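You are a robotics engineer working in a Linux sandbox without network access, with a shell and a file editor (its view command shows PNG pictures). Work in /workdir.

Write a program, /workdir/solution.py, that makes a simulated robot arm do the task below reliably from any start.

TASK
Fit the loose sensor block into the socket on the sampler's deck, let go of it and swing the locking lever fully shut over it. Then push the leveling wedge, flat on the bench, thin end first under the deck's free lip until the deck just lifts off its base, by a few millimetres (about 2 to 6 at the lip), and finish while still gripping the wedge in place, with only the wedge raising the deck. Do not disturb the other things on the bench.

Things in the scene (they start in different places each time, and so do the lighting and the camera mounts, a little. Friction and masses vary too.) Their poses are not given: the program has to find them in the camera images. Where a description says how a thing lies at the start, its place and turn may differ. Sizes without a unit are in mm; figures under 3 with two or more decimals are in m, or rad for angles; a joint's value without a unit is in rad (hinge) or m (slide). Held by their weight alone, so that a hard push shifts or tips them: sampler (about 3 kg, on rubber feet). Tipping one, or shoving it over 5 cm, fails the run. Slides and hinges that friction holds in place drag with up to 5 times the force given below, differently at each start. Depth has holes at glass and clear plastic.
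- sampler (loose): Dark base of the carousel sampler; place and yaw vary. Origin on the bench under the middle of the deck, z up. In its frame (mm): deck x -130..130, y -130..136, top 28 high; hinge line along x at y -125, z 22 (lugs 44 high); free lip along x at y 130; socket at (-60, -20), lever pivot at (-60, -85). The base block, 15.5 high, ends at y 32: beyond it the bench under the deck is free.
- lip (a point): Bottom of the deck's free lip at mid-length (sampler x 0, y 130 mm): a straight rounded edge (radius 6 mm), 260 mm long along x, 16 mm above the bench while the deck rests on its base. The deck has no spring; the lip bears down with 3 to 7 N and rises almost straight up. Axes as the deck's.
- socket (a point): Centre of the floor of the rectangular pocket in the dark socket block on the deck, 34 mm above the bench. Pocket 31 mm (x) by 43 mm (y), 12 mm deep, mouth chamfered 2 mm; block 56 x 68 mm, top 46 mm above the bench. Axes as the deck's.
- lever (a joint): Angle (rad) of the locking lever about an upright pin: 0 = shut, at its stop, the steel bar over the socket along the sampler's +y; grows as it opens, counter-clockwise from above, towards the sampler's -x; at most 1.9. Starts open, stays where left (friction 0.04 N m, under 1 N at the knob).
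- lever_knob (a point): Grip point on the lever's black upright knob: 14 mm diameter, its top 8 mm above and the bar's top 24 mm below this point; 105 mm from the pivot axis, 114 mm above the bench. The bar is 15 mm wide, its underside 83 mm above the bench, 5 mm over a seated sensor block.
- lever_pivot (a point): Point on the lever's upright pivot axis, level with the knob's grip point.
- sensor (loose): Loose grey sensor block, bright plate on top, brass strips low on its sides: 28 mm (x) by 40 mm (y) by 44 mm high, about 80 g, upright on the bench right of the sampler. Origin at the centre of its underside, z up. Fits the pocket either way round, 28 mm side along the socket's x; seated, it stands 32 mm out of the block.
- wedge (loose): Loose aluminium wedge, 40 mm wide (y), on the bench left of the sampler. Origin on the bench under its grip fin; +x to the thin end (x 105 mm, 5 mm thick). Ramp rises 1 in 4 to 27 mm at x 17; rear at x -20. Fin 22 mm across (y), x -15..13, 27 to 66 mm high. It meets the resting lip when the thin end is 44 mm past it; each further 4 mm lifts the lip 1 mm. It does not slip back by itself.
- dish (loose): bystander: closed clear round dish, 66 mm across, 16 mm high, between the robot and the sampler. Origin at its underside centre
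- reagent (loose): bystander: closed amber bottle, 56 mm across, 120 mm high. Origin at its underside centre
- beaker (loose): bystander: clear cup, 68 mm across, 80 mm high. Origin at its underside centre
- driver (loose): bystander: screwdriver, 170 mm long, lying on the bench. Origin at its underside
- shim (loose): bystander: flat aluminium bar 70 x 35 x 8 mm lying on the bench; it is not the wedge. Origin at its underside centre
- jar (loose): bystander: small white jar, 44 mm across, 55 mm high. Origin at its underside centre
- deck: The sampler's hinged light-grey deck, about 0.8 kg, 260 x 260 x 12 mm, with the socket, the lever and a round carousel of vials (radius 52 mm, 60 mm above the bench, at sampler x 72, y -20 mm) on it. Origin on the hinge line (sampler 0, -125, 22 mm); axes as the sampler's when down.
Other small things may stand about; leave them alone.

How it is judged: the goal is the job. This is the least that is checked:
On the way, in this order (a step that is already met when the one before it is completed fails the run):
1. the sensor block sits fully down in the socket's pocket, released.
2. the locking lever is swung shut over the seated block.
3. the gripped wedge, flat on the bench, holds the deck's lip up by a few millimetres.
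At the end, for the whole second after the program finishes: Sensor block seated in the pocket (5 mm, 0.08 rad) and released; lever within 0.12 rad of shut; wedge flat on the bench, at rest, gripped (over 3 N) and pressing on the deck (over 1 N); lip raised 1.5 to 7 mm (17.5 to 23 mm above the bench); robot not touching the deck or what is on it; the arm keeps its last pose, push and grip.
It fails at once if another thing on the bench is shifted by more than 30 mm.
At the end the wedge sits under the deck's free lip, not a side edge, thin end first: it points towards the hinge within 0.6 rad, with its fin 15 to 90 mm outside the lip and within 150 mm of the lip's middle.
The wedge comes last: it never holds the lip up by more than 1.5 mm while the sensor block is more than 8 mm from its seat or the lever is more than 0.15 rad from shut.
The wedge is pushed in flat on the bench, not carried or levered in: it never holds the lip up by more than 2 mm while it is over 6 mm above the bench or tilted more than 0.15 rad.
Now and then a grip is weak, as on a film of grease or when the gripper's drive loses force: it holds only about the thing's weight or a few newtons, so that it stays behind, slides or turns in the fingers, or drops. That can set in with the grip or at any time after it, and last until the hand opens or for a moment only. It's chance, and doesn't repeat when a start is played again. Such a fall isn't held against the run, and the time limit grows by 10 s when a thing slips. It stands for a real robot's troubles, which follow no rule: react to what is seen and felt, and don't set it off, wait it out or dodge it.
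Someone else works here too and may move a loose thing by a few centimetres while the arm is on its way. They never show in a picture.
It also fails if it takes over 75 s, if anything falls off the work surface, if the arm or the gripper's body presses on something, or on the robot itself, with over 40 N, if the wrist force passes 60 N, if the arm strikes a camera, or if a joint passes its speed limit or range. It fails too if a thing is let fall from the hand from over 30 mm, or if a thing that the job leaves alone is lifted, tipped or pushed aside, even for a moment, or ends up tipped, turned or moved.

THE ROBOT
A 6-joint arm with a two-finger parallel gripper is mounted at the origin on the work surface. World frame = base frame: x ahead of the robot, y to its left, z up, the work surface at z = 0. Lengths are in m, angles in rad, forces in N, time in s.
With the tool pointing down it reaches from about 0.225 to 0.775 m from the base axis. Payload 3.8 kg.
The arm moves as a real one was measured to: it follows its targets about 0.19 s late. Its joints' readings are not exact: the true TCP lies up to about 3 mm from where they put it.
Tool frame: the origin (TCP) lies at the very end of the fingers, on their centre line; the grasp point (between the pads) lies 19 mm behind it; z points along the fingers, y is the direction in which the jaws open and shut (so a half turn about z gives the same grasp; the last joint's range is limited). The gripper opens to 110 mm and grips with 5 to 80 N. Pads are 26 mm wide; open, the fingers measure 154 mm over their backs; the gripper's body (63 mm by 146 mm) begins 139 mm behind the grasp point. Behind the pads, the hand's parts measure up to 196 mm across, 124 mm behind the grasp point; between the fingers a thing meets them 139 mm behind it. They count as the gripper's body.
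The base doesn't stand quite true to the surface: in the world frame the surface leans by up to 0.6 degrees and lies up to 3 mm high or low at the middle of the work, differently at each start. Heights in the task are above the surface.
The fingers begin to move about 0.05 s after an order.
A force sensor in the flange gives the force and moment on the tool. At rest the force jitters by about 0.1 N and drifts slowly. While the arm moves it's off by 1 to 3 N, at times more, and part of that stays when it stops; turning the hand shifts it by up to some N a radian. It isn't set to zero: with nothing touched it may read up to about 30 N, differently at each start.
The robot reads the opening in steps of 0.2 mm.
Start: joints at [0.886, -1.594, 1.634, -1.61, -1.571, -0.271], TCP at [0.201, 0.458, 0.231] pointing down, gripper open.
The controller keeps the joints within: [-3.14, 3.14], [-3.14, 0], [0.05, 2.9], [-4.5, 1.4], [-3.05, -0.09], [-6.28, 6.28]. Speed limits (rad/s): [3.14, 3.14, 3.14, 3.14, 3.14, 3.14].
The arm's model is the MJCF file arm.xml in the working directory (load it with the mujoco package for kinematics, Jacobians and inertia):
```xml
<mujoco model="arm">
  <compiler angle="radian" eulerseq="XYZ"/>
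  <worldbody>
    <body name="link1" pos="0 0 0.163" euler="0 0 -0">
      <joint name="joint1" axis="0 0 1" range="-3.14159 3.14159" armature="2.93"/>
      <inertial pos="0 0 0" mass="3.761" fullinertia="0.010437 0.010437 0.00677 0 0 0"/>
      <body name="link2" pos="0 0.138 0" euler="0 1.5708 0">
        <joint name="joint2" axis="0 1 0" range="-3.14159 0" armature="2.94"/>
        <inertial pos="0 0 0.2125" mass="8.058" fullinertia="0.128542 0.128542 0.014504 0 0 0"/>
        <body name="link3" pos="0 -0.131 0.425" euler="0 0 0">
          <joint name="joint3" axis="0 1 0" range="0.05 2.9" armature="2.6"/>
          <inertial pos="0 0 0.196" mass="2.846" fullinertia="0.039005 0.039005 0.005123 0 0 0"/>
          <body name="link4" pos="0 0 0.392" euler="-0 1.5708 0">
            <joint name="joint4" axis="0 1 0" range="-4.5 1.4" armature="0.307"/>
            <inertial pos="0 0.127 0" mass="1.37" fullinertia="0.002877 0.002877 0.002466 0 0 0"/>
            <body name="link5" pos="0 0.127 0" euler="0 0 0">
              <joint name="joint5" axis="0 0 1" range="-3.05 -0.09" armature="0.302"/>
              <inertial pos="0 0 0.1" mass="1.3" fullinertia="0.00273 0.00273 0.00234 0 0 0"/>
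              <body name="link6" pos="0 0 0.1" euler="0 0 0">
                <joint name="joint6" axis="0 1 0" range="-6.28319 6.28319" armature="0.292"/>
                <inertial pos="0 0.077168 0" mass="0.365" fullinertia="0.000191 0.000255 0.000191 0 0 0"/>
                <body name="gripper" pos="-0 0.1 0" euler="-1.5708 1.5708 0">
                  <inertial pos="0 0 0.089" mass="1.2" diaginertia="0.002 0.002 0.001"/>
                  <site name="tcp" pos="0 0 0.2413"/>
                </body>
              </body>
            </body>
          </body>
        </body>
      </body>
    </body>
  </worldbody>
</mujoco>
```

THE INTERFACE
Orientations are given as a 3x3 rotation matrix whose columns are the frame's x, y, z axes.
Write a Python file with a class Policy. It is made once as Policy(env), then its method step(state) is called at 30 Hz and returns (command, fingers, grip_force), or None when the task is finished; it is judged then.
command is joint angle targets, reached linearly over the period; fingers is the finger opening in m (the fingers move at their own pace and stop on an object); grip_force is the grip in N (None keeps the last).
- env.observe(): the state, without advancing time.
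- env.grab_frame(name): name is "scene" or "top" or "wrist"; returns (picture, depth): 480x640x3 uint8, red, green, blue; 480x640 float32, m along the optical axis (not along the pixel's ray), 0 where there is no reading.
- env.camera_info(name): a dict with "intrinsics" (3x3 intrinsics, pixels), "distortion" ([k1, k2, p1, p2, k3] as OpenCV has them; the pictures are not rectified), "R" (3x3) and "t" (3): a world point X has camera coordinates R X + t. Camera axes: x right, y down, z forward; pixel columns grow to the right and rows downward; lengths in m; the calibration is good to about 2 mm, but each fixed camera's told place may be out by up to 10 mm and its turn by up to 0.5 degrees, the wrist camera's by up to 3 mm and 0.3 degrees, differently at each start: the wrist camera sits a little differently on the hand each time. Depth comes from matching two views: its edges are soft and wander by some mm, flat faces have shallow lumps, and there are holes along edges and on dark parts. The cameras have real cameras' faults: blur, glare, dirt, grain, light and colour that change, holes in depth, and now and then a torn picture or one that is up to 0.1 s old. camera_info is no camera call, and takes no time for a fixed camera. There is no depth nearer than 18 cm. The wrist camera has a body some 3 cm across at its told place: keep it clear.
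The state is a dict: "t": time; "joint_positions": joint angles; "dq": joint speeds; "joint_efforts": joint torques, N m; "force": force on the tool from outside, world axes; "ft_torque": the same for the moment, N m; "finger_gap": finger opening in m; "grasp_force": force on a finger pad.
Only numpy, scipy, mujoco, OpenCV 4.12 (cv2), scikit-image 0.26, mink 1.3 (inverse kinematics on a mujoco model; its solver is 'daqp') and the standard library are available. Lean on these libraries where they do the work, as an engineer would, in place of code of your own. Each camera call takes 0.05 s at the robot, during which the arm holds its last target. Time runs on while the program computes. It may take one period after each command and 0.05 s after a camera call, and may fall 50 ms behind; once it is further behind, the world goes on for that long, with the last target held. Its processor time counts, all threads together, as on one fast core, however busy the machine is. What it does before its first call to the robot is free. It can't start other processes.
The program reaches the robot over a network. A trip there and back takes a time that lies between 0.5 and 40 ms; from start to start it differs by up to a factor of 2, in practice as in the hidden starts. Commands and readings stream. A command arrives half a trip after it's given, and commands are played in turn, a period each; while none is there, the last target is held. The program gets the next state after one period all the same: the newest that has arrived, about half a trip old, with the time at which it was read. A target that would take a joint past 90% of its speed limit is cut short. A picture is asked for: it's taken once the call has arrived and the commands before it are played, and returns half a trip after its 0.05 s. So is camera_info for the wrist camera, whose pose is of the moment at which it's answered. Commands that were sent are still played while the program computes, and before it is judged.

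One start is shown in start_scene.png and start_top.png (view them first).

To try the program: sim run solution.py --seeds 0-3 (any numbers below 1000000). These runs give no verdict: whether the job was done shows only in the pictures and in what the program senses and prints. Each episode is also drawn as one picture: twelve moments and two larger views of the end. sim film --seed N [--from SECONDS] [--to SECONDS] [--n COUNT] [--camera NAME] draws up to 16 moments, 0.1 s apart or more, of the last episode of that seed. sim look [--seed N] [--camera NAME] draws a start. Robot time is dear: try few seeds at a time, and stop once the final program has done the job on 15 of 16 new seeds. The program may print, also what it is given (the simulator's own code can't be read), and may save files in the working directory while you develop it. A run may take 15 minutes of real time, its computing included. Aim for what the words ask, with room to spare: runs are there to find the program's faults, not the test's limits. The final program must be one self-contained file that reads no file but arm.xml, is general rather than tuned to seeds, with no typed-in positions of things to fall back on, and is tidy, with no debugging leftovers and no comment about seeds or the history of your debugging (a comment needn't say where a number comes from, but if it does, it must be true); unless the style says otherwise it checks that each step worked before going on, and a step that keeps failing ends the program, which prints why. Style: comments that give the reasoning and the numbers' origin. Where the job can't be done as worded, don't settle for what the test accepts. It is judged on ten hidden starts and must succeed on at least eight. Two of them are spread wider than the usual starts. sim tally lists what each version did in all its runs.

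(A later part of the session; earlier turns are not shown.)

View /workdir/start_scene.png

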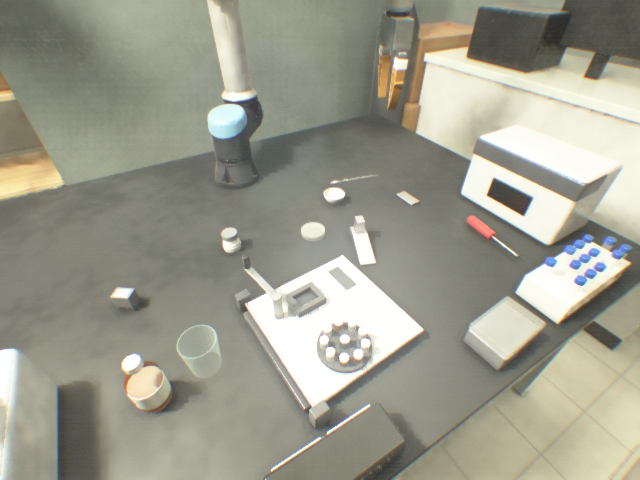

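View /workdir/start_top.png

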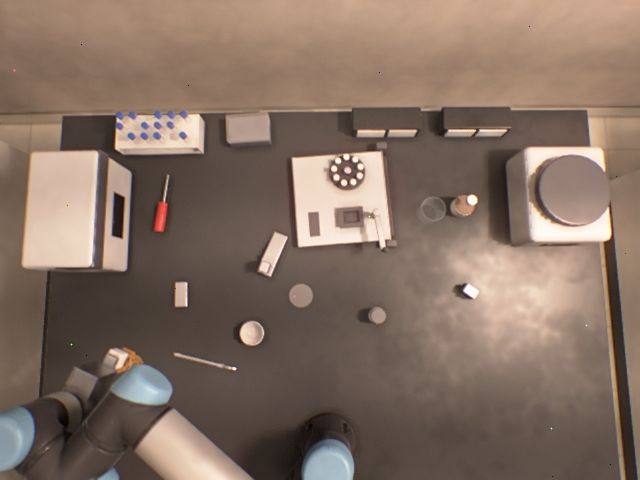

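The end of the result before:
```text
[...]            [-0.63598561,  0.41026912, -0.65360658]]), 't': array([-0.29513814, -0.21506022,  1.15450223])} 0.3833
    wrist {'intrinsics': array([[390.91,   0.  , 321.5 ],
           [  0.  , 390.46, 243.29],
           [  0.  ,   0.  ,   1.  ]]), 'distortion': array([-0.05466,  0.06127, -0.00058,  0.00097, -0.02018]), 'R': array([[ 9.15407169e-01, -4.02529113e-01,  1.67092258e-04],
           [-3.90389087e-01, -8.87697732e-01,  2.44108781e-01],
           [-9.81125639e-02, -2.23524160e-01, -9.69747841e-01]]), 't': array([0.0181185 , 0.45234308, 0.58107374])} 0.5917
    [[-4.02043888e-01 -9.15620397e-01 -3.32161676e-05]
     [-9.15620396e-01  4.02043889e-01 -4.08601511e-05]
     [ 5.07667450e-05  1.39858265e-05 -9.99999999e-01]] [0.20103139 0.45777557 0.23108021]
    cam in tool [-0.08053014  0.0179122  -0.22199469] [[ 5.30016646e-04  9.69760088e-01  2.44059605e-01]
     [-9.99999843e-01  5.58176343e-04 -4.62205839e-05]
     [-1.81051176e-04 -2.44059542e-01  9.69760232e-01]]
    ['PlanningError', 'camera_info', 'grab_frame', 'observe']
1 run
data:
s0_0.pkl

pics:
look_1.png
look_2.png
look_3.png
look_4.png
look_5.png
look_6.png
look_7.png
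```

```bash
cd /workdir; cat > viz.py <<'E'
import numpy as np, cv2, pickle
def cloud(dep,ci):
    K=ci['intrinsics'];u,v=np.meshgrid(np.arange(640.),np.arange(480.))
    n=cv2.undistortPoints(np.stack([u,v],-1).reshape(-1,1,2),K,ci['distortion']).reshape(480,640,2)
    P=np.dstack([n*dep[...,None],dep])
    W=(P-ci['t'])@ci['R']; W[dep==0]=np.nan
    return W
def col(z,lo=-.01,hi=.12):
    im=cv2.applyColorMap(np.clip((np.nan_to_num(z)-lo)/(hi-lo)*255,0,255).astype(np.uint8),cv2.COLORMAP_TURBO); im[np.isnan(z)]=0; return im
E
python -c "
from viz import *
D=pickle.load(open('data/s0_0.pkl','rb'))
r=[]
for n in ('top','scene','wrist'):
    im,d=D[n][0]; W=cloud(d,D[n+'_i']); r.append(np.hstack([im[...,::-1],col(W[...,2])]))
cv2.imwrite('m.png',np.vstack(r))
"
```

View /workdir/m.png

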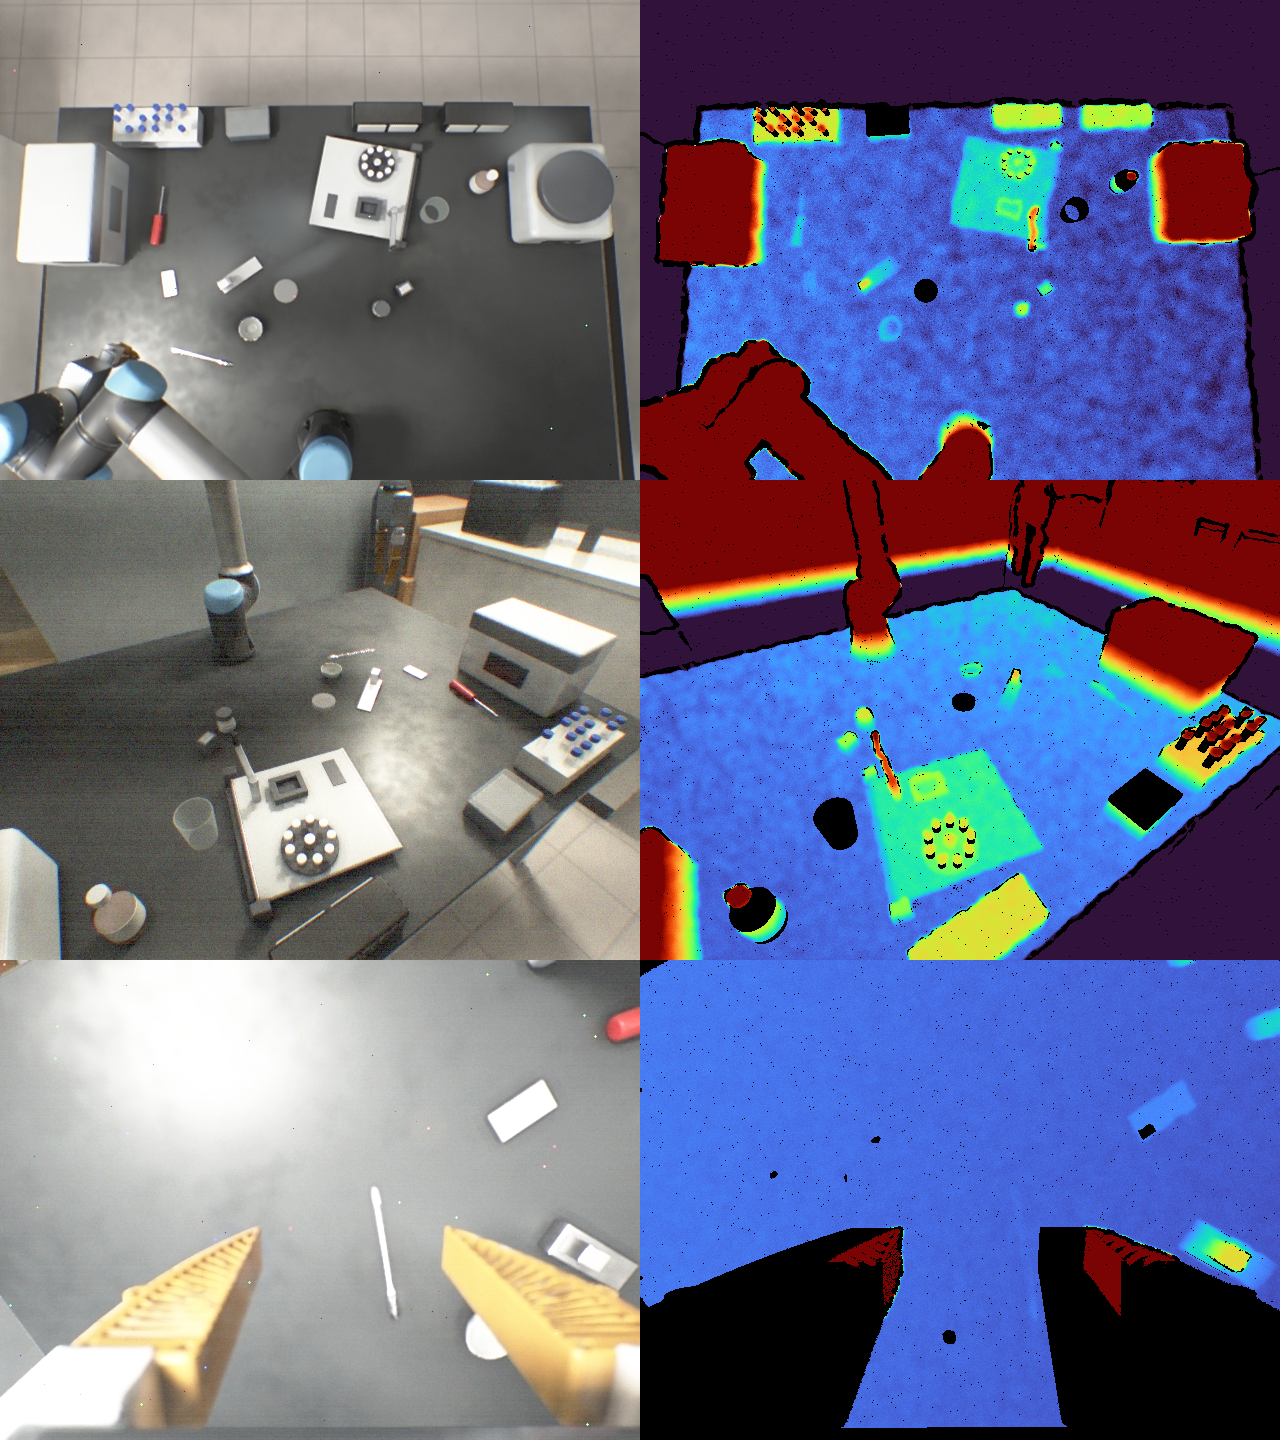

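```bash
cd /workdir; cat > c1.py <<'E'
import numpy as np, pickle, mujoco, os, mink
from scipy.spatial.transform import Rotation as Rot
class Policy:
    def __init__(s, env):
        s.env=env
        s.m=mujoco.MjModel.from_xml_path('arm.xml'); s.c=mink.Configuration(s.m)
        s.task=mink.FrameTask('tcp','site',1.,1.)
        s.g=s.run()
    def fk(s,q):
        s.c.update(q); T=s.c.get_transform_frame_to_world('tcp','site').as_matrix(); return T[:3,3],T[:3,:3]
    def ik(s,p,yaw,q):
        c,n=np.cos(yaw),np.sin(yaw); R=np.array([[c,n,0],[n,-c,0],[0,0,-1.]])
        s.task.set_target(mink.SE3.from_rotation_and_translation(mink.SO3.from_matrix(R),p)); s.c.update(q)
        for i in range(4): s.c.integrate_inplace(mink.solve_ik(s.c,[s.task],1.,'daqp',1e-8),1.)
        return s.c.q.copy()
    def move(s,p,yaw,T):
        p0,y0=s.p,s.yaw; n=int(T*30)
        for i in range(1,n+1):
            u=i/n; u=u**3*(10-15*u+6*u*u); s.p=p0+(np.array(p)-p0)*u; s.yaw=y0+(yaw-y0)*u
            s.q=s.ik(s.p,s.yaw,s.q); yield
        for i in range(12): yield
    def run(s):
        env=s.env; s.log=[]
        s.q=s.st['joint_positions'].copy(); s.p,R=s.fk(s.q); s.yaw=np.arctan2(R[1,0],R[0,0])
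        D={}
        for n in ('top','scene'):
            D[n]=[env.grab_frame(n) for i in range(2)]; D[n+'_i']=env.camera_info(n)
        D['w']=[]
        for p,yaw in (([.45,.2,.15],-1.57),([.55,-.05,.15],-1.57),([.42,-.25,.15],-3.14)):
            yield from s.move(p,yaw,1.3)
            f=env.grab_frame('wrist'); c=env.camera_info('wrist'); o=env.observe()
            p,R=s.fk(o['joint_positions']); Rc=c['R']; C=-Rc.T@c['t']
            print('cam in tool',(R.T@(C-p)).round(4),(R.T@Rc.T)[:,2].round(4),(p-s.p).round(4))
            D['w'].append((f,c,o))
        D['log']=s.log
        pickle.dump(D,open(f'data/s1_{os.getpid()}_{int(abs(D["top_i"]["t"][0])*1e6)}.pkl','wb'))
    def step(s,st):
        s.st=st
        try: next(s.g)
        except StopIteration: return None
        s.log.append((st,s.q.copy()))
        return s.q,0.11,20
E
sim run c1.py --seeds 1-8; ls data
```

```text
seed 1: ran (6.84 s)
  peaks (forces smoothed over 0.04 s; joint_speed as a share of its limit): {'wrist_N': 1.73, 'joint_speed': 0.51}
  printed:
    cam in tool [-0.0805  0.0179 -0.222 ] [ 0.2441 -0.      0.9697] [-0.0001  0.0001  0.    ]
    cam in tool [-0.0805  0.0179 -0.222 ] [ 2.441e-01 -1.000e-04  9.697e-01] [-0.      0.0001 -0.    ]
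    cam in tool [-0.0805  0.0179 -0.222 ] [ 0.2441 -0.      0.9697] [ 0.0001  0.0001 -0.    ]
seed 2: ran (6.87 s)
  peaks (forces smoothed over 0.04 s; joint_speed as a share of its limit): {'wrist_N': 1.74, 'joint_speed': 0.51}
  printed:
    cam in tool [-0.0805  0.0179 -0.222 ] [ 0.2441 -0.      0.9697] [-0.0001  0.0001  0.    ]
    cam in tool [-0.0805  0.0179 -0.222 ] [ 2.442e-01 -1.000e-04  9.697e-01] [-0.      0.0001 -0.    ]
    cam in tool [-0.0805  0.0179 -0.222 ] [ 2.440e-01 -1.000e-04  9.698e-01] [ 0.      0.0001 -0.    ]
seed 3: ran (6.85 s)
  peaks (forces smoothed over 0.04 s; joint_speed as a share of its limit): {'wrist_N': 1.73, 'joint_speed': 0.51}; upsets: ['sensor was moved 25 mm at 4.3 s']
  printed:
    cam in tool [-0.0805  0.0179 -0.222 ] [0.2441 0.     0.9698] [-0.0001  0.0001  0.    ]
    cam in tool [-0.0805  0.0179 -0.2219] [ 0.2441 -0.      0.9697] [-0.      0.0001  0.    ]
    cam in tool [-0.0805  0.0179 -0.222 ] [ 0.2441 -0.      0.9697] [0.0001 0.0001 0.    ]
seed 4: ran (6.87 s)
  peaks (forces smoothed over 0.04 s; joint_speed as a share of its limit): {'wrist_N': 1.74, 'joint_speed': 0.51}
  printed:
    cam in tool [-0.0805  0.0179 -0.222 ] [ 2.441e-01 -1.000e-04  9.698e-01] [-0.0001  0.0001  0.    ]
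    cam in tool [-0.0805  0.0179 -0.2219] [0.2441 0.     0.9697] [-0.      0.0001  0.    ]
    cam in tool [-0.0805  0.0179 -0.222 ] [ 2.441e-01 -1.000e-04  9.697e-01] [ 0.0001  0.0001 -0.    ]
seed 5: ran (6.86 s)
  peaks (forces smoothed over 0.04 s; joint_speed as a share of its limit): {'wrist_N': 1.74, 'joint_speed': 0.51}
  printed:
    cam in tool [-0.0805  0.0179 -0.222 ] [ 2.441e-01 -1.000e-04  9.698e-01] [-0.0001  0.0001  0.    ]
    cam in tool [-0.0805  0.0179 -0.222 ] [ 2.441e-01 -1.000e-04  9.697e-01] [-0.      0.0001 -0.    ]
    cam in tool [-0.0805  0.0179 -0.222 ] [ 2.441e-01 -1.000e-04  9.697e-01] [ 0.      0.0001 -0.    ]
seed 6: ran (6.86 s)
  peaks (forces smoothed over 0.04 s; joint_speed as a share of its limit): {'wrist_N': 1.74, 'joint_speed': 0.51}
  printed:
    cam in tool [-0.0805  0.0179 -0.222 ] [ 2.441e-01 -1.000e-04  9.698e-01] [-0.0001  0.0001 -0.    ]
    cam in tool [-0.0805  0.0179 -0.222 ] [ 2.441e-01 -1.000e-04  9.698e-01] [-0.      0.0001 -0.    ]
    cam in tool [-0.0805  0.0179 -0.222 ] [ 2.440e-01 -1.000e-04  9.698e-01] [ 0.      0.0001 -0.    ]
seed 7: ran (6.87 s)
  peaks (forces smoothed over 0.04 s; joint_speed as a share of its limit): {'wrist_N': 1.73, 'joint_speed': 0.51}
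  printed:
    cam in tool [-0.0805  0.0179 -0.222 ] [ 2.441e-01 -1.000e-04  9.697e-01] [-0.0001  0.0001  0.    ]
    cam in tool [-0.0805  0.0179 -0.2219] [0.2441 0.     0.9698] [0.     0.0001 0.    ]
    cam in tool [-0.0805  0.0179 -0.222 ] [0.2441 0.     0.9698] [0.     0.0001 0.    ]
seed 8: ran (6.87 s)
  peaks (forces smoothed over 0.04 s; joint_speed as a share of its limit): {'wrist_N': 1.74, 'joint_speed': 0.51}
  printed:
    cam in tool [-0.0805  0.0179 -0.222 ] [ 0.2441 -0.      0.9697] [-0.0001  0.0001  0.    ]
    cam in tool [-0.0805  0.0179 -0.222 ] [ 2.441e-01 -1.000e-04  9.697e-01] [-0.0001  0.0001 -0.    ]
    cam in tool [-0.0805  0.0179 -0.222 ] [ 2.441e-01 -1.000e-04  9.697e-01] [ 0.0001  0.0001 -0.    ]
seed 1 drawn, picture: /workdir/pics/film_9_1.png
seed 2 drawn, picture: /workdir/pics/film_9_2.png
seed 3 drawn, picture: /workdir/pics/film_9_3.png
seed 4 drawn, picture: /workdir/pics/film_9_4.png
seed 5 drawn, picture: /workdir/pics/film_9_5.png
seed 6 drawn, picture: /workdir/pics/film_9_6.png
seed 7 drawn, picture: /workdir/pics/film_9_7.png
seed 8 drawn, picture: /workdir/pics/film_9_8.png
8 run
s0_0.pkl
s1_1850_33775.pkl
s1_1853_14801.pkl
s1_1854_3754.pkl
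s1_1856_20226.pkl
s1_3295_15612.pkl
s1_3353_7909.pkl
s1_3389_11122.pkl
s1_3463_19559.pkl
```

```bash
cd /workdir; ls -tr data; python -c "
from viz import *
import glob,os
F=sorted(glob.glob('data/s1*'),key=os.path.getmtime)
for k in (0,1):
  D=pickle.load(open(F[k],'rb'))
  r=[]
  for (im,d),c,o in D['w']:
    W=cloud(d,c); r.append(np.hstack([im[...,::-1],col(W[...,2])]))
  cv2.imwrite(f'm{k}.png',np.vstack(r))
a,b=D['top'][0][1],D['top'][1][1]; m=(a>0)&(b>0); print(np.median(abs(a-b)[m])*1.48/1.41)
df=np.where(m,a-b,0); print(cv2.GaussianBlur(np.clip(df,-.02,.02),(0,0),3)[250:400,380:560].std())
W=cloud(a,D['top_i'])[...,2][330:440,400:560]; print(np.nanstd(W))
L=D['log']
for st,q in L[:70:3]: print(round(st['t'],3),(q-st['joint_positions']).round(4),st['force'].round(1))
"
```

View /workdir/m0.png

View /workdir/m1.png

```text
s0_0.pkl
s1_1853_14801.pkl
s1_1854_3754.pkl
s1_1850_33775.pkl
s1_1856_20226.pkl
s1_3295_15612.pkl
s1_3353_7909.pkl
s1_3389_11122.pkl
s1_3463_19559.pkl
0.0034055947
0.0014509861
0.0033560140400565913
0.0 [-0.0001 -0.0001  0.0001 -0.0001  0.     -0.0002] [ -0.3  -2.7 -10.7]
0.342 [-0.0068 -0.003   0.0049 -0.0018  0.     -0.0106] [ -0.5  -2.6 -10.6]
0.442 [-0.0308 -0.0129  0.0211 -0.0081 -0.0001 -0.0478] [ -0.5  -2.4 -10.6]
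0.542 [-7.26e-02 -2.78e-02  4.64e-02 -1.85e-02 -1.00e-04 -1.12e-01] [ -1.   -2.  -10.2]
0.642 [-0.1248 -0.0406  0.0718 -0.0309 -0.0002 -0.1911] [ -1.8  -0.9 -10.2]
0.742 [-1.767e-01 -4.380e-02  8.740e-02 -4.320e-02 -2.000e-04 -2.693e-01] [ -1.6  -1.2 -10.4]
0.842 [-2.172e-01 -3.300e-02  8.750e-02 -5.410e-02 -2.000e-04 -3.304e-01] [ -1.   -1.2 -10.2]
0.942 [-2.365e-01 -1.000e-02  7.250e-02 -6.220e-02 -1.000e-04 -3.612e-01] [-1.6 -1.7 -9.9]
1.042 [-2.305e-01  1.740e-02  4.830e-02 -6.520e-02 -1.000e-04 -3.557e-01] [-0.8 -2.3 -9.9]
1.142 [-2.018e-01  3.860e-02  2.300e-02 -6.140e-02  1.000e-04 -3.163e-01] [-0.3 -3.1 -9.7]
1.242 [-1.581e-01  4.700e-02  4.200e-03 -5.100e-02  1.000e-04 -2.524e-01] [  0.7  -2.5 -10.7]
1.342 [-0.1086  0.0413 -0.0049 -0.0365  0.0002 -0.1767] [  0.9  -3.8 -12.1]
1.442 [-0.0622  0.0269 -0.0057 -0.0215  0.0002 -0.103 ] [  0.9  -3.1 -11.6]
1.542 [-0.0283  0.0127 -0.0032 -0.01    0.0002 -0.0478] [  0.6  -3.  -11.5]
1.642 [-0.011   0.0051 -0.0013 -0.004   0.0002 -0.0192] [  0.6  -3.  -11. ]
1.742 [-0.004   0.0018 -0.0005 -0.0015  0.0001 -0.0073] [ -0.3  -2.4 -10.8]
1.842 [-0.0015  0.0006 -0.0002 -0.0005 -0.     -0.0027] [ -0.2  -2.  -11. ]
1.942 [-0.0006  0.0002 -0.0001 -0.0002  0.     -0.0011] [ -0.4  -2.  -10.6]
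2.117 [-0.0052 -0.0002  0.0002 -0.0001  0.     -0.0052] [ -0.2  -1.9 -10.9]
2.217 [-0.0228 -0.0007  0.0007 -0.     -0.0001 -0.0228] [ -0.5  -1.5 -10.7]
2.317 [-0.0527 -0.0002  0.0003 -0.     -0.0001 -0.0525] [ -0.7  -1.3 -10.5]
2.417 [-0.0881  0.0033 -0.0032 -0.0001 -0.0001 -0.0875] [ -1.3  -0.5 -10.7]
2.517 [-0.1203  0.0118 -0.0116 -0.0002 -0.0002 -0.1196] [ -0.8  -0.9 -10.7]
2.617 [-0.1423  0.0249 -0.0248 -0.     -0.0002 -0.1416] [ -0.6  -0.7 -10.5]
```

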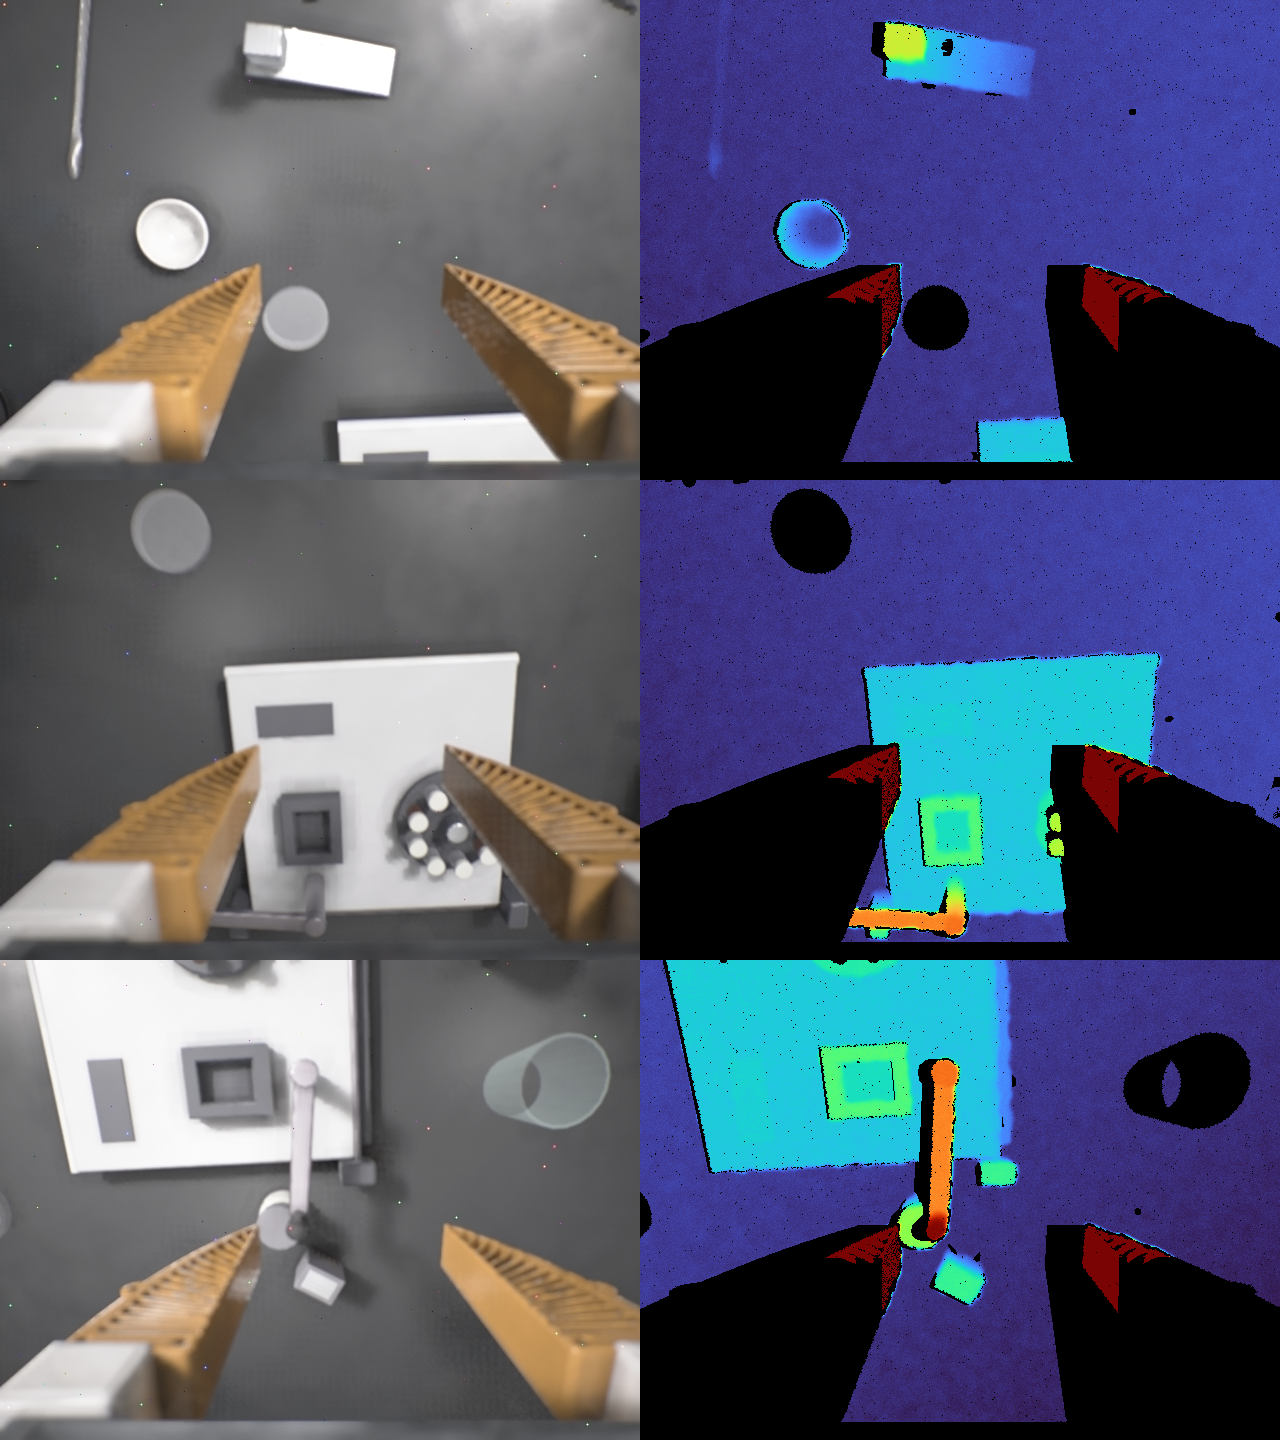

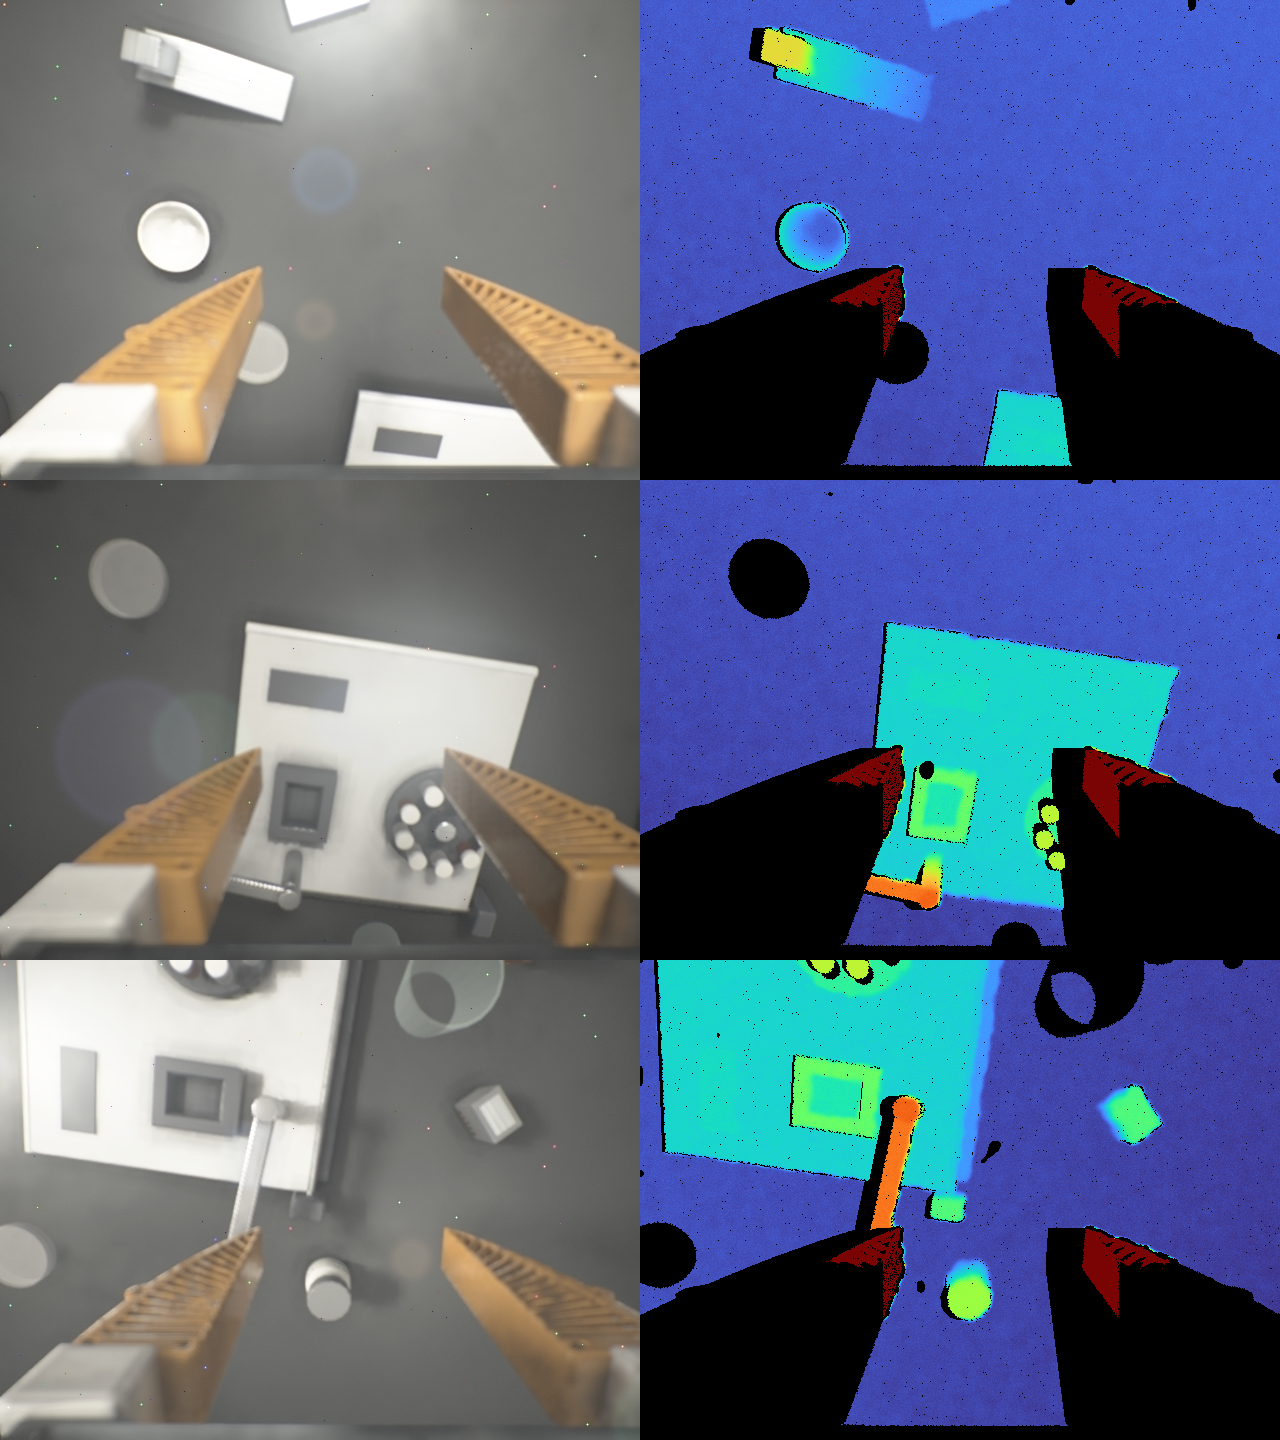

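```bash
cd /workdir; cat > perc.py <<'E'
import itertools
import cv2
import mink
import mujoco
import numpy as np
from scipy import ndimage, optimize
from scipy.spatial.transform import Rotation

MM = 1e-3


def wrap(angle, period=2 * np.pi):
    return (angle + period / 2) % period - period / 2


def frame(xyz=(0, 0, 0), yaw=0.0, pitch=0.0):
    """4x4 transform: a shift, a turn about z, then a turn about the new y."""
    T = np.eye(4)
    T[:3, :3] = Rotation.from_euler("ZY", [yaw, pitch]).as_matrix()
    T[:3, 3] = xyz
    return T


def apply(T, points):
    return np.asarray(points) @ T[:3, :3].T + T[:3, 3]


def yaw_of(T):
    return np.arctan2(T[1, 0], T[0, 0])


def patch(x0, x1, y0, y1, z, step):
    xs = np.linspace(x0, x1, max(2, round((x1 - x0) / step) + 1))
    ys = np.linspace(y0, y1, max(2, round((y1 - y0) / step) + 1))
    x, y = (a.ravel() for a in np.meshgrid(xs, ys))
    return np.column_stack([x, y, z(x) if callable(z) else np.full_like(x, z)])


def sides(x0, x1, y0, y1, z):
    h = z if callable(z) else lambda x: z
    c = [(x, y, h(x)) for x, y in ((x0, y0), (x1, y0), (x1, y1), (x0, y1))]
    return [(c[i], c[(i + 1) % 4]) for i in range(4)]


def outline(x0, x1, y0, y1, z, step, grow=0.0):
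    return np.vstack([np.linspace(a, b, max(2, round(np.linalg.norm(np.subtract(a, b)) / step)), endpoint=False)
                      for a, b in sides(x0 - grow, x1 + grow, y0 - grow, y1 + grow, z)])


class Model:
    def __init__(self, surface, air):
        groups = surface + air
        self.points = (np.vstack(groups) * MM).astype(np.float32)
        self.weight = np.concatenate([np.full(len(g), 1 / len(g) / len(groups)) for g in groups]).astype(np.float32)
        self.n_surface = sum(map(len, surface))


def block_model(a, b, h, margin):
    box = (-a / 2, a / 2, -b / 2, b / 2, h)
    step = 2.5 * margin
    return Model([np.vstack([outline(*box, step, -margin), patch(-a / 5, a / 5, -b / 5, b / 5, h, 2 * step)])],
                 [outline(*box, step, margin)])


def ramp(x):
    return np.minimum(27.0, 5 + (105 - x) / 4)


def wedge_model(margin):
    step = 2.5 * margin
    return Model([outline(-15, 13, -11, 11, 66, step, -margin), outline(20, 105, -20, 20, ramp, 2 * step, -margin)],
                 [outline(-15, 13, -11, 11, 66, step, margin),
                  np.vstack([patch(17, 85, y, y, ramp, step) for y in (-20 - margin, 20 + margin)])])


def sampler_model(margin):
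    step = 2.5 * margin
    deck = outline(-130, 130, -100, 134, 28, 4 * step, -margin)
    rim = outline(-130, 130, -100, 134, 28, 4 * step, margin)
    return Model([deck[deck[:, 1] > -90], outline(-88, -32, -54, 14, 46, step, -min(margin, 6)), patch(-110, 110, 45, 115, 28, 35)],
                 [rim[rim[:, 1] > -90], outline(-88, -32, -54, 14, 46, step, margin)])


class View:
    _maps = {}

    def __init__(self, name, picture, depth, info):
        K = np.asarray(info["intrinsics"], float)
        if name not in self._maps:
            u, v = np.meshgrid(np.arange(640), np.arange(480))
            rays = np.dstack([(u - K[0, 2]) / K[0, 0], (v - K[1, 2]) / K[1, 1], np.ones(u.shape)])
            self._maps[name] = (*cv2.initUndistortRectifyMap(K, np.asarray(info["distortion"], float), None, K, (640, 480), cv2.CV_32FC1), rays.astype(np.float32))
        mx, my, self.rays = self._maps[name]
        self.picture = cv2.remap(picture, mx, my, cv2.INTER_LINEAR)
        # A median closes the one-pixel holes and halves the grain.
        self.depth = cv2.remap(cv2.medianBlur(depth, 3), mx, my, cv2.INTER_NEAREST)
        self.R, t = np.asarray(info["R"], float), np.asarray(info["t"], float)
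        self.eye = -self.R.T @ t
        self.P = K @ np.column_stack([self.R, t])
        pts = self.cloud(6)
        pts = pts[(np.abs(pts[:, 2]) < 0.025) & (pts[:, 0] > 0.1)]
        A = np.column_stack([pts[:, :2], np.ones(len(pts))])
        plane = np.array([0, 0, np.percentile(pts[:, 2], 30)])
        for band in (0.010, 0.006, 0.004, 0.003):
            on = np.abs(A @ plane - pts[:, 2]) < band
            plane = np.linalg.lstsq(A[on], pts[on, 2], rcond=None)[0]
        self.plane = plane

    def cloud(self, stride=1):
        d = self.depth[::stride, ::stride]
        return (self.rays[::stride, ::stride][d > 0] * d[d > 0, None]) @ self.R + self.eye

    def bench(self, xy):
        return np.asarray(xy)[..., :2] @ self.plane[:2] + self.plane[2]

    def project(self, pts):
        h = pts @ self.P[:, :3].T.astype(pts.dtype) + self.P[:, 3].astype(pts.dtype)
        return h[..., 0] / h[..., 2], h[..., 1] / h[..., 2], h[..., 2]

    def behind(self, pts):
        u, v, z = self.project(pts)
        d = cv2.remap(self.depth, np.atleast_2d(u).astype(np.float32), np.atleast_2d(v).astype(np.float32), cv2.INTER_NEAREST).reshape(u.shape)
        return d - z, d > 0

    def place(self, poses, pts, lift=0.0):
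        poses = np.asarray(poses, np.float32)
        c, s = np.cos(poses[:, 2:3]), np.sin(poses[:, 2:3])
        x = poses[:, 0:1] + c * pts[:, 0] - s * pts[:, 1]
        y = poses[:, 1:2] + s * pts[:, 0] + c * pts[:, 1]
        a, b, z0 = self.plane.astype(np.float32)
        return np.stack([x, y, pts[:, 2] + a * x + b * y + z0 + np.float32(lift)], -1)

    def agreement(self, model, pts, tol):
        r, seen = self.behind(pts)
        n = model.n_surface
        r = r / np.float32(tol)
        r[..., :n] = 1 / (1 + (r[..., :n] ** 2) ** 2)
        r[..., n:] = np.where(r[..., n:] < -2, 0.5, np.clip(r[..., n:] - 0.3, 0, 1))
        r[..., :n][~seen[..., :n]] = 0.3
        r[..., n:][~seen[..., n:]] = 0.6
        return r @ model.weight

    def best(self, model, poses, tol, lift=0.0):
        scores = np.concatenate([self.agreement(model, self.place(poses[i:i + 2000], model.points, lift), tol)
                                 for i in range(0, len(poses), 2000)])
        return scores


def lattice(centre, reach, step):
    axes = [c + np.arange(-round(r / s), round(r / s) + 1) * s for c, r, s in zip(centre, reach, step)]
    return np.stack(np.meshgrid(*axes, indexing="ij"), -1).reshape(-1, len(axes))
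E
cat > t1.py <<'E'
from perc import *
import pickle,glob,os,time
from viz import col
F=sorted(glob.glob('data/s*'),key=os.path.getmtime)
out=[]
for f in F:
    D=pickle.load(open(f,'rb')); t0=time.process_time()
    v=View('top',*D['top'][0],D['top_i'])
    pts=v.cloud(); h=pts[:,2]-v.bench(pts); r=np.hypot(*pts[:,:2].T); ok=(r>.2)&(r<.82)&(pts[:,0]>0.05)
    def seeds(lo,hi,cell): return np.unique(np.round(pts[ok&(h>lo)&(h<hi),:2]/cell),axis=0)*cell
    def cand(xy,yaws): return np.column_stack([np.repeat(xy,len(yaws),0),np.tile(yaws,len(xy))])
    im=v.picture[...,::-1].copy(); res=[]
    for name,m,xy,yaws in (('sampler',sampler_model(9),seeds(.022,.034,.012),np.arange(0,6.28,.105)),
        ('wedge',wedge_model(5),seeds(.048,.075,.006),np.arange(0,6.28,.13)),
        ('sensor',block_model(28,40,44,5),seeds(.036,.05,.005),np.arange(0,3.14,.26))):
        P=cand(xy,yaws); s=v.best(m,P,.008); 
        o=[]
        for k in range(3):
            i=s.argmax(); L=lattice(P[i],(.009,.009,.1),(.003,.003,.025)); s2=v.best(m,L,.008); b=L[s2.argmax()]
            o.append((b.round(3).tolist(),round(float(s2.max()),2)))
            if k==0:
                u,w,_=v.project(v.place([b],m.points)[0][:m.n_surface])
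                for a,c in zip(u,w): im[int(c+.5),int(a+.5)]=(0,0,255)
            s[(np.hypot(*(P[:,:2]-P[i,:2]).T)<.03)]=0
        print(name,len(P),o,round(time.process_time()-t0,2))
    out.append(cv2.resize(im[110:360,140:540],None,fx=1.5,fy=1.5,interpolation=cv2.INTER_NEAREST))
cv2.imwrite('m.png',np.vstack([np.hstack(out[i:i+3]) for i in (0,3,6)]))
E
python t1.py
```

View /workdir/m.png

```text
sampler 31860 [([0.693, -0.114, 6.09], 0.96), ([0.687, -0.165, 6.115], 0.77), ([0.723, -0.114, 1.445], 0.78)] 0.26
wedge 16317 [([0.429, 0.273, 5.385], 0.84), ([0.564, -0.186, 4.81], 0.65), ([0.36, -0.147, 4.265], 0.65)] 0.34
sensor 9347 [([0.615, -0.135, 3.095], 0.87), ([0.625, -0.105, 2.935], 0.86), ([0.655, -0.11, -0.05], 0.84)] 0.37
sampler 35160 [([0.579, -0.144, 0.0], 0.98), ([0.579, -0.174, 6.295], 0.77), ([0.609, -0.132, 1.705], 0.77)] 0.29
wedge 15092 [([0.396, 0.345, 6.185], 0.91), ([0.393, -0.204, 4.08], 0.69), ([0.486, 0.564, 3.405], 0.65)] 0.37
sensor 9893 [([0.352, -0.25, 2.365], 0.88), ([0.505, -0.18, 0.05], 0.84), ([0.533, -0.145, 0.47], 0.82)] 0.4
sampler 34080 [([0.582, -0.114, 6.165], 0.91), ([0.624, -0.105, 1.68], 0.78), ([0.576, -0.156, 5.49], 0.76)] 0.29
wedge 13573 [([0.312, 0.348, 6.16], 0.9), ([0.348, -0.24, 2.47], 0.68), ([0.558, -0.528, 3.51], 0.64)] 0.35
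sensor 9945 [([0.505, -0.375, 1.56], 0.91), ([0.537, -0.113, 0.075], 0.86), ([0.5, -0.135, 0.0], 0.83)] 0.38
sampler 34440 [([0.549, -0.096, 0.185], 0.95), ([0.639, -0.075, 1.785], 0.77), ([0.561, -0.147, 0.21], 0.78)] 0.28
wedge 14357 [([0.489, 0.204, 6.11], 0.84), ([0.426, -0.192, 3.77], 0.7), ([0.48, 0.585, 3.455], 0.66)] 0.36
sensor 9698 [([0.507, -0.108, 0.285], 0.87), ([0.513, -0.137, 0.05], 0.82), ([0.38, -0.246, 0.185], 0.81)] 0.38
sampler 33900 [([0.639, 0.045, 6.115], 0.96), ([0.663, 0.078, 1.86], 0.74), ([0.633, 0.006, 5.535], 0.76)] 0.28
wedge 14014 [([0.417, 0.255, 0.05], 0.93), ([0.534, -0.021, 3.745], 0.67), ([0.549, -0.036, 3.41], 0.66)] 0.35
sensor 10335 [([0.552, 0.025, 2.65], 0.85), ([0.595, 0.01, 2.6], 0.83), ([0.562, 0.055, 2.835], 0.83)] 0.39
sampler 34440 [([0.618, -0.072, 6.17], 0.97), ([0.606, -0.129, 6.12], 0.8), ([0.717, -0.078, 1.52], 0.76)] 0.28
wedge 13181 [([0.513, 0.237, 5.9], 0.81), ([0.546, -0.528, 3.33], 0.69), ([0.333, -0.177, 5.385], 0.66)] 0.35
sensor 10309 [([0.44, -0.4, 2.105], 0.88), ([0.537, -0.1, 3.07], 0.85), ([0.575, -0.075, 0.545], 0.81)] 0.38
sampler 35820 [([0.6, -0.066, -0.05], 0.95), ([0.609, -0.108, 0.08], 0.77), ([0.654, -0.057, 1.97], 0.75)] 0.31
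wedge 15729 [([0.327, 0.297, 0.495], 0.84), ([0.378, -0.168, 4.395], 0.67), ([0.468, -0.126, 2.785], 0.67)] 0.39
sensor 10101 [([0.458, -0.252, 3.17], 0.87), ([0.558, -0.065, 0.21], 0.85), ([0.525, -0.095, 0.21], 0.87)] 0.42
sampler 34320 [([0.645, 0.039, 6.115], 0.97), ([0.69, 0.057, 1.76], 0.77), ([0.642, -0.006, 6.165], 0.8)] 0.27
wedge 14259 [([0.435, 0.231, 5.93], 0.89), ([0.327, -0.204, 6.29], 0.66), ([0.552, -0.531, 3.22], 0.65)] 0.35
sensor 9607 [([0.373, -0.293, 0.62], 0.92), ([0.603, 0.042, 3.045], 0.9), ([0.565, 0.017, 0.075], 0.87)] 0.37
sampler 35760 [([0.603, 0.021, 0.08], 0.96), ([0.612, -0.03, 0.135], 0.78), ([0.501, 0.009, 4.86], 0.74)] 0.31
wedge 14357 [([0.351, 0.33, 5.75], 0.92), ([0.501, -0.066, 3.145], 0.7), ([0.375, -0.21, 3.93], 0.66)] 0.39
sensor 10647 [([0.53, 0.01, 0.05], 0.86), ([0.497, -0.397, -0.1], 0.87), ([0.56, -0.028, 2.525], 0.85)] 0.42
```

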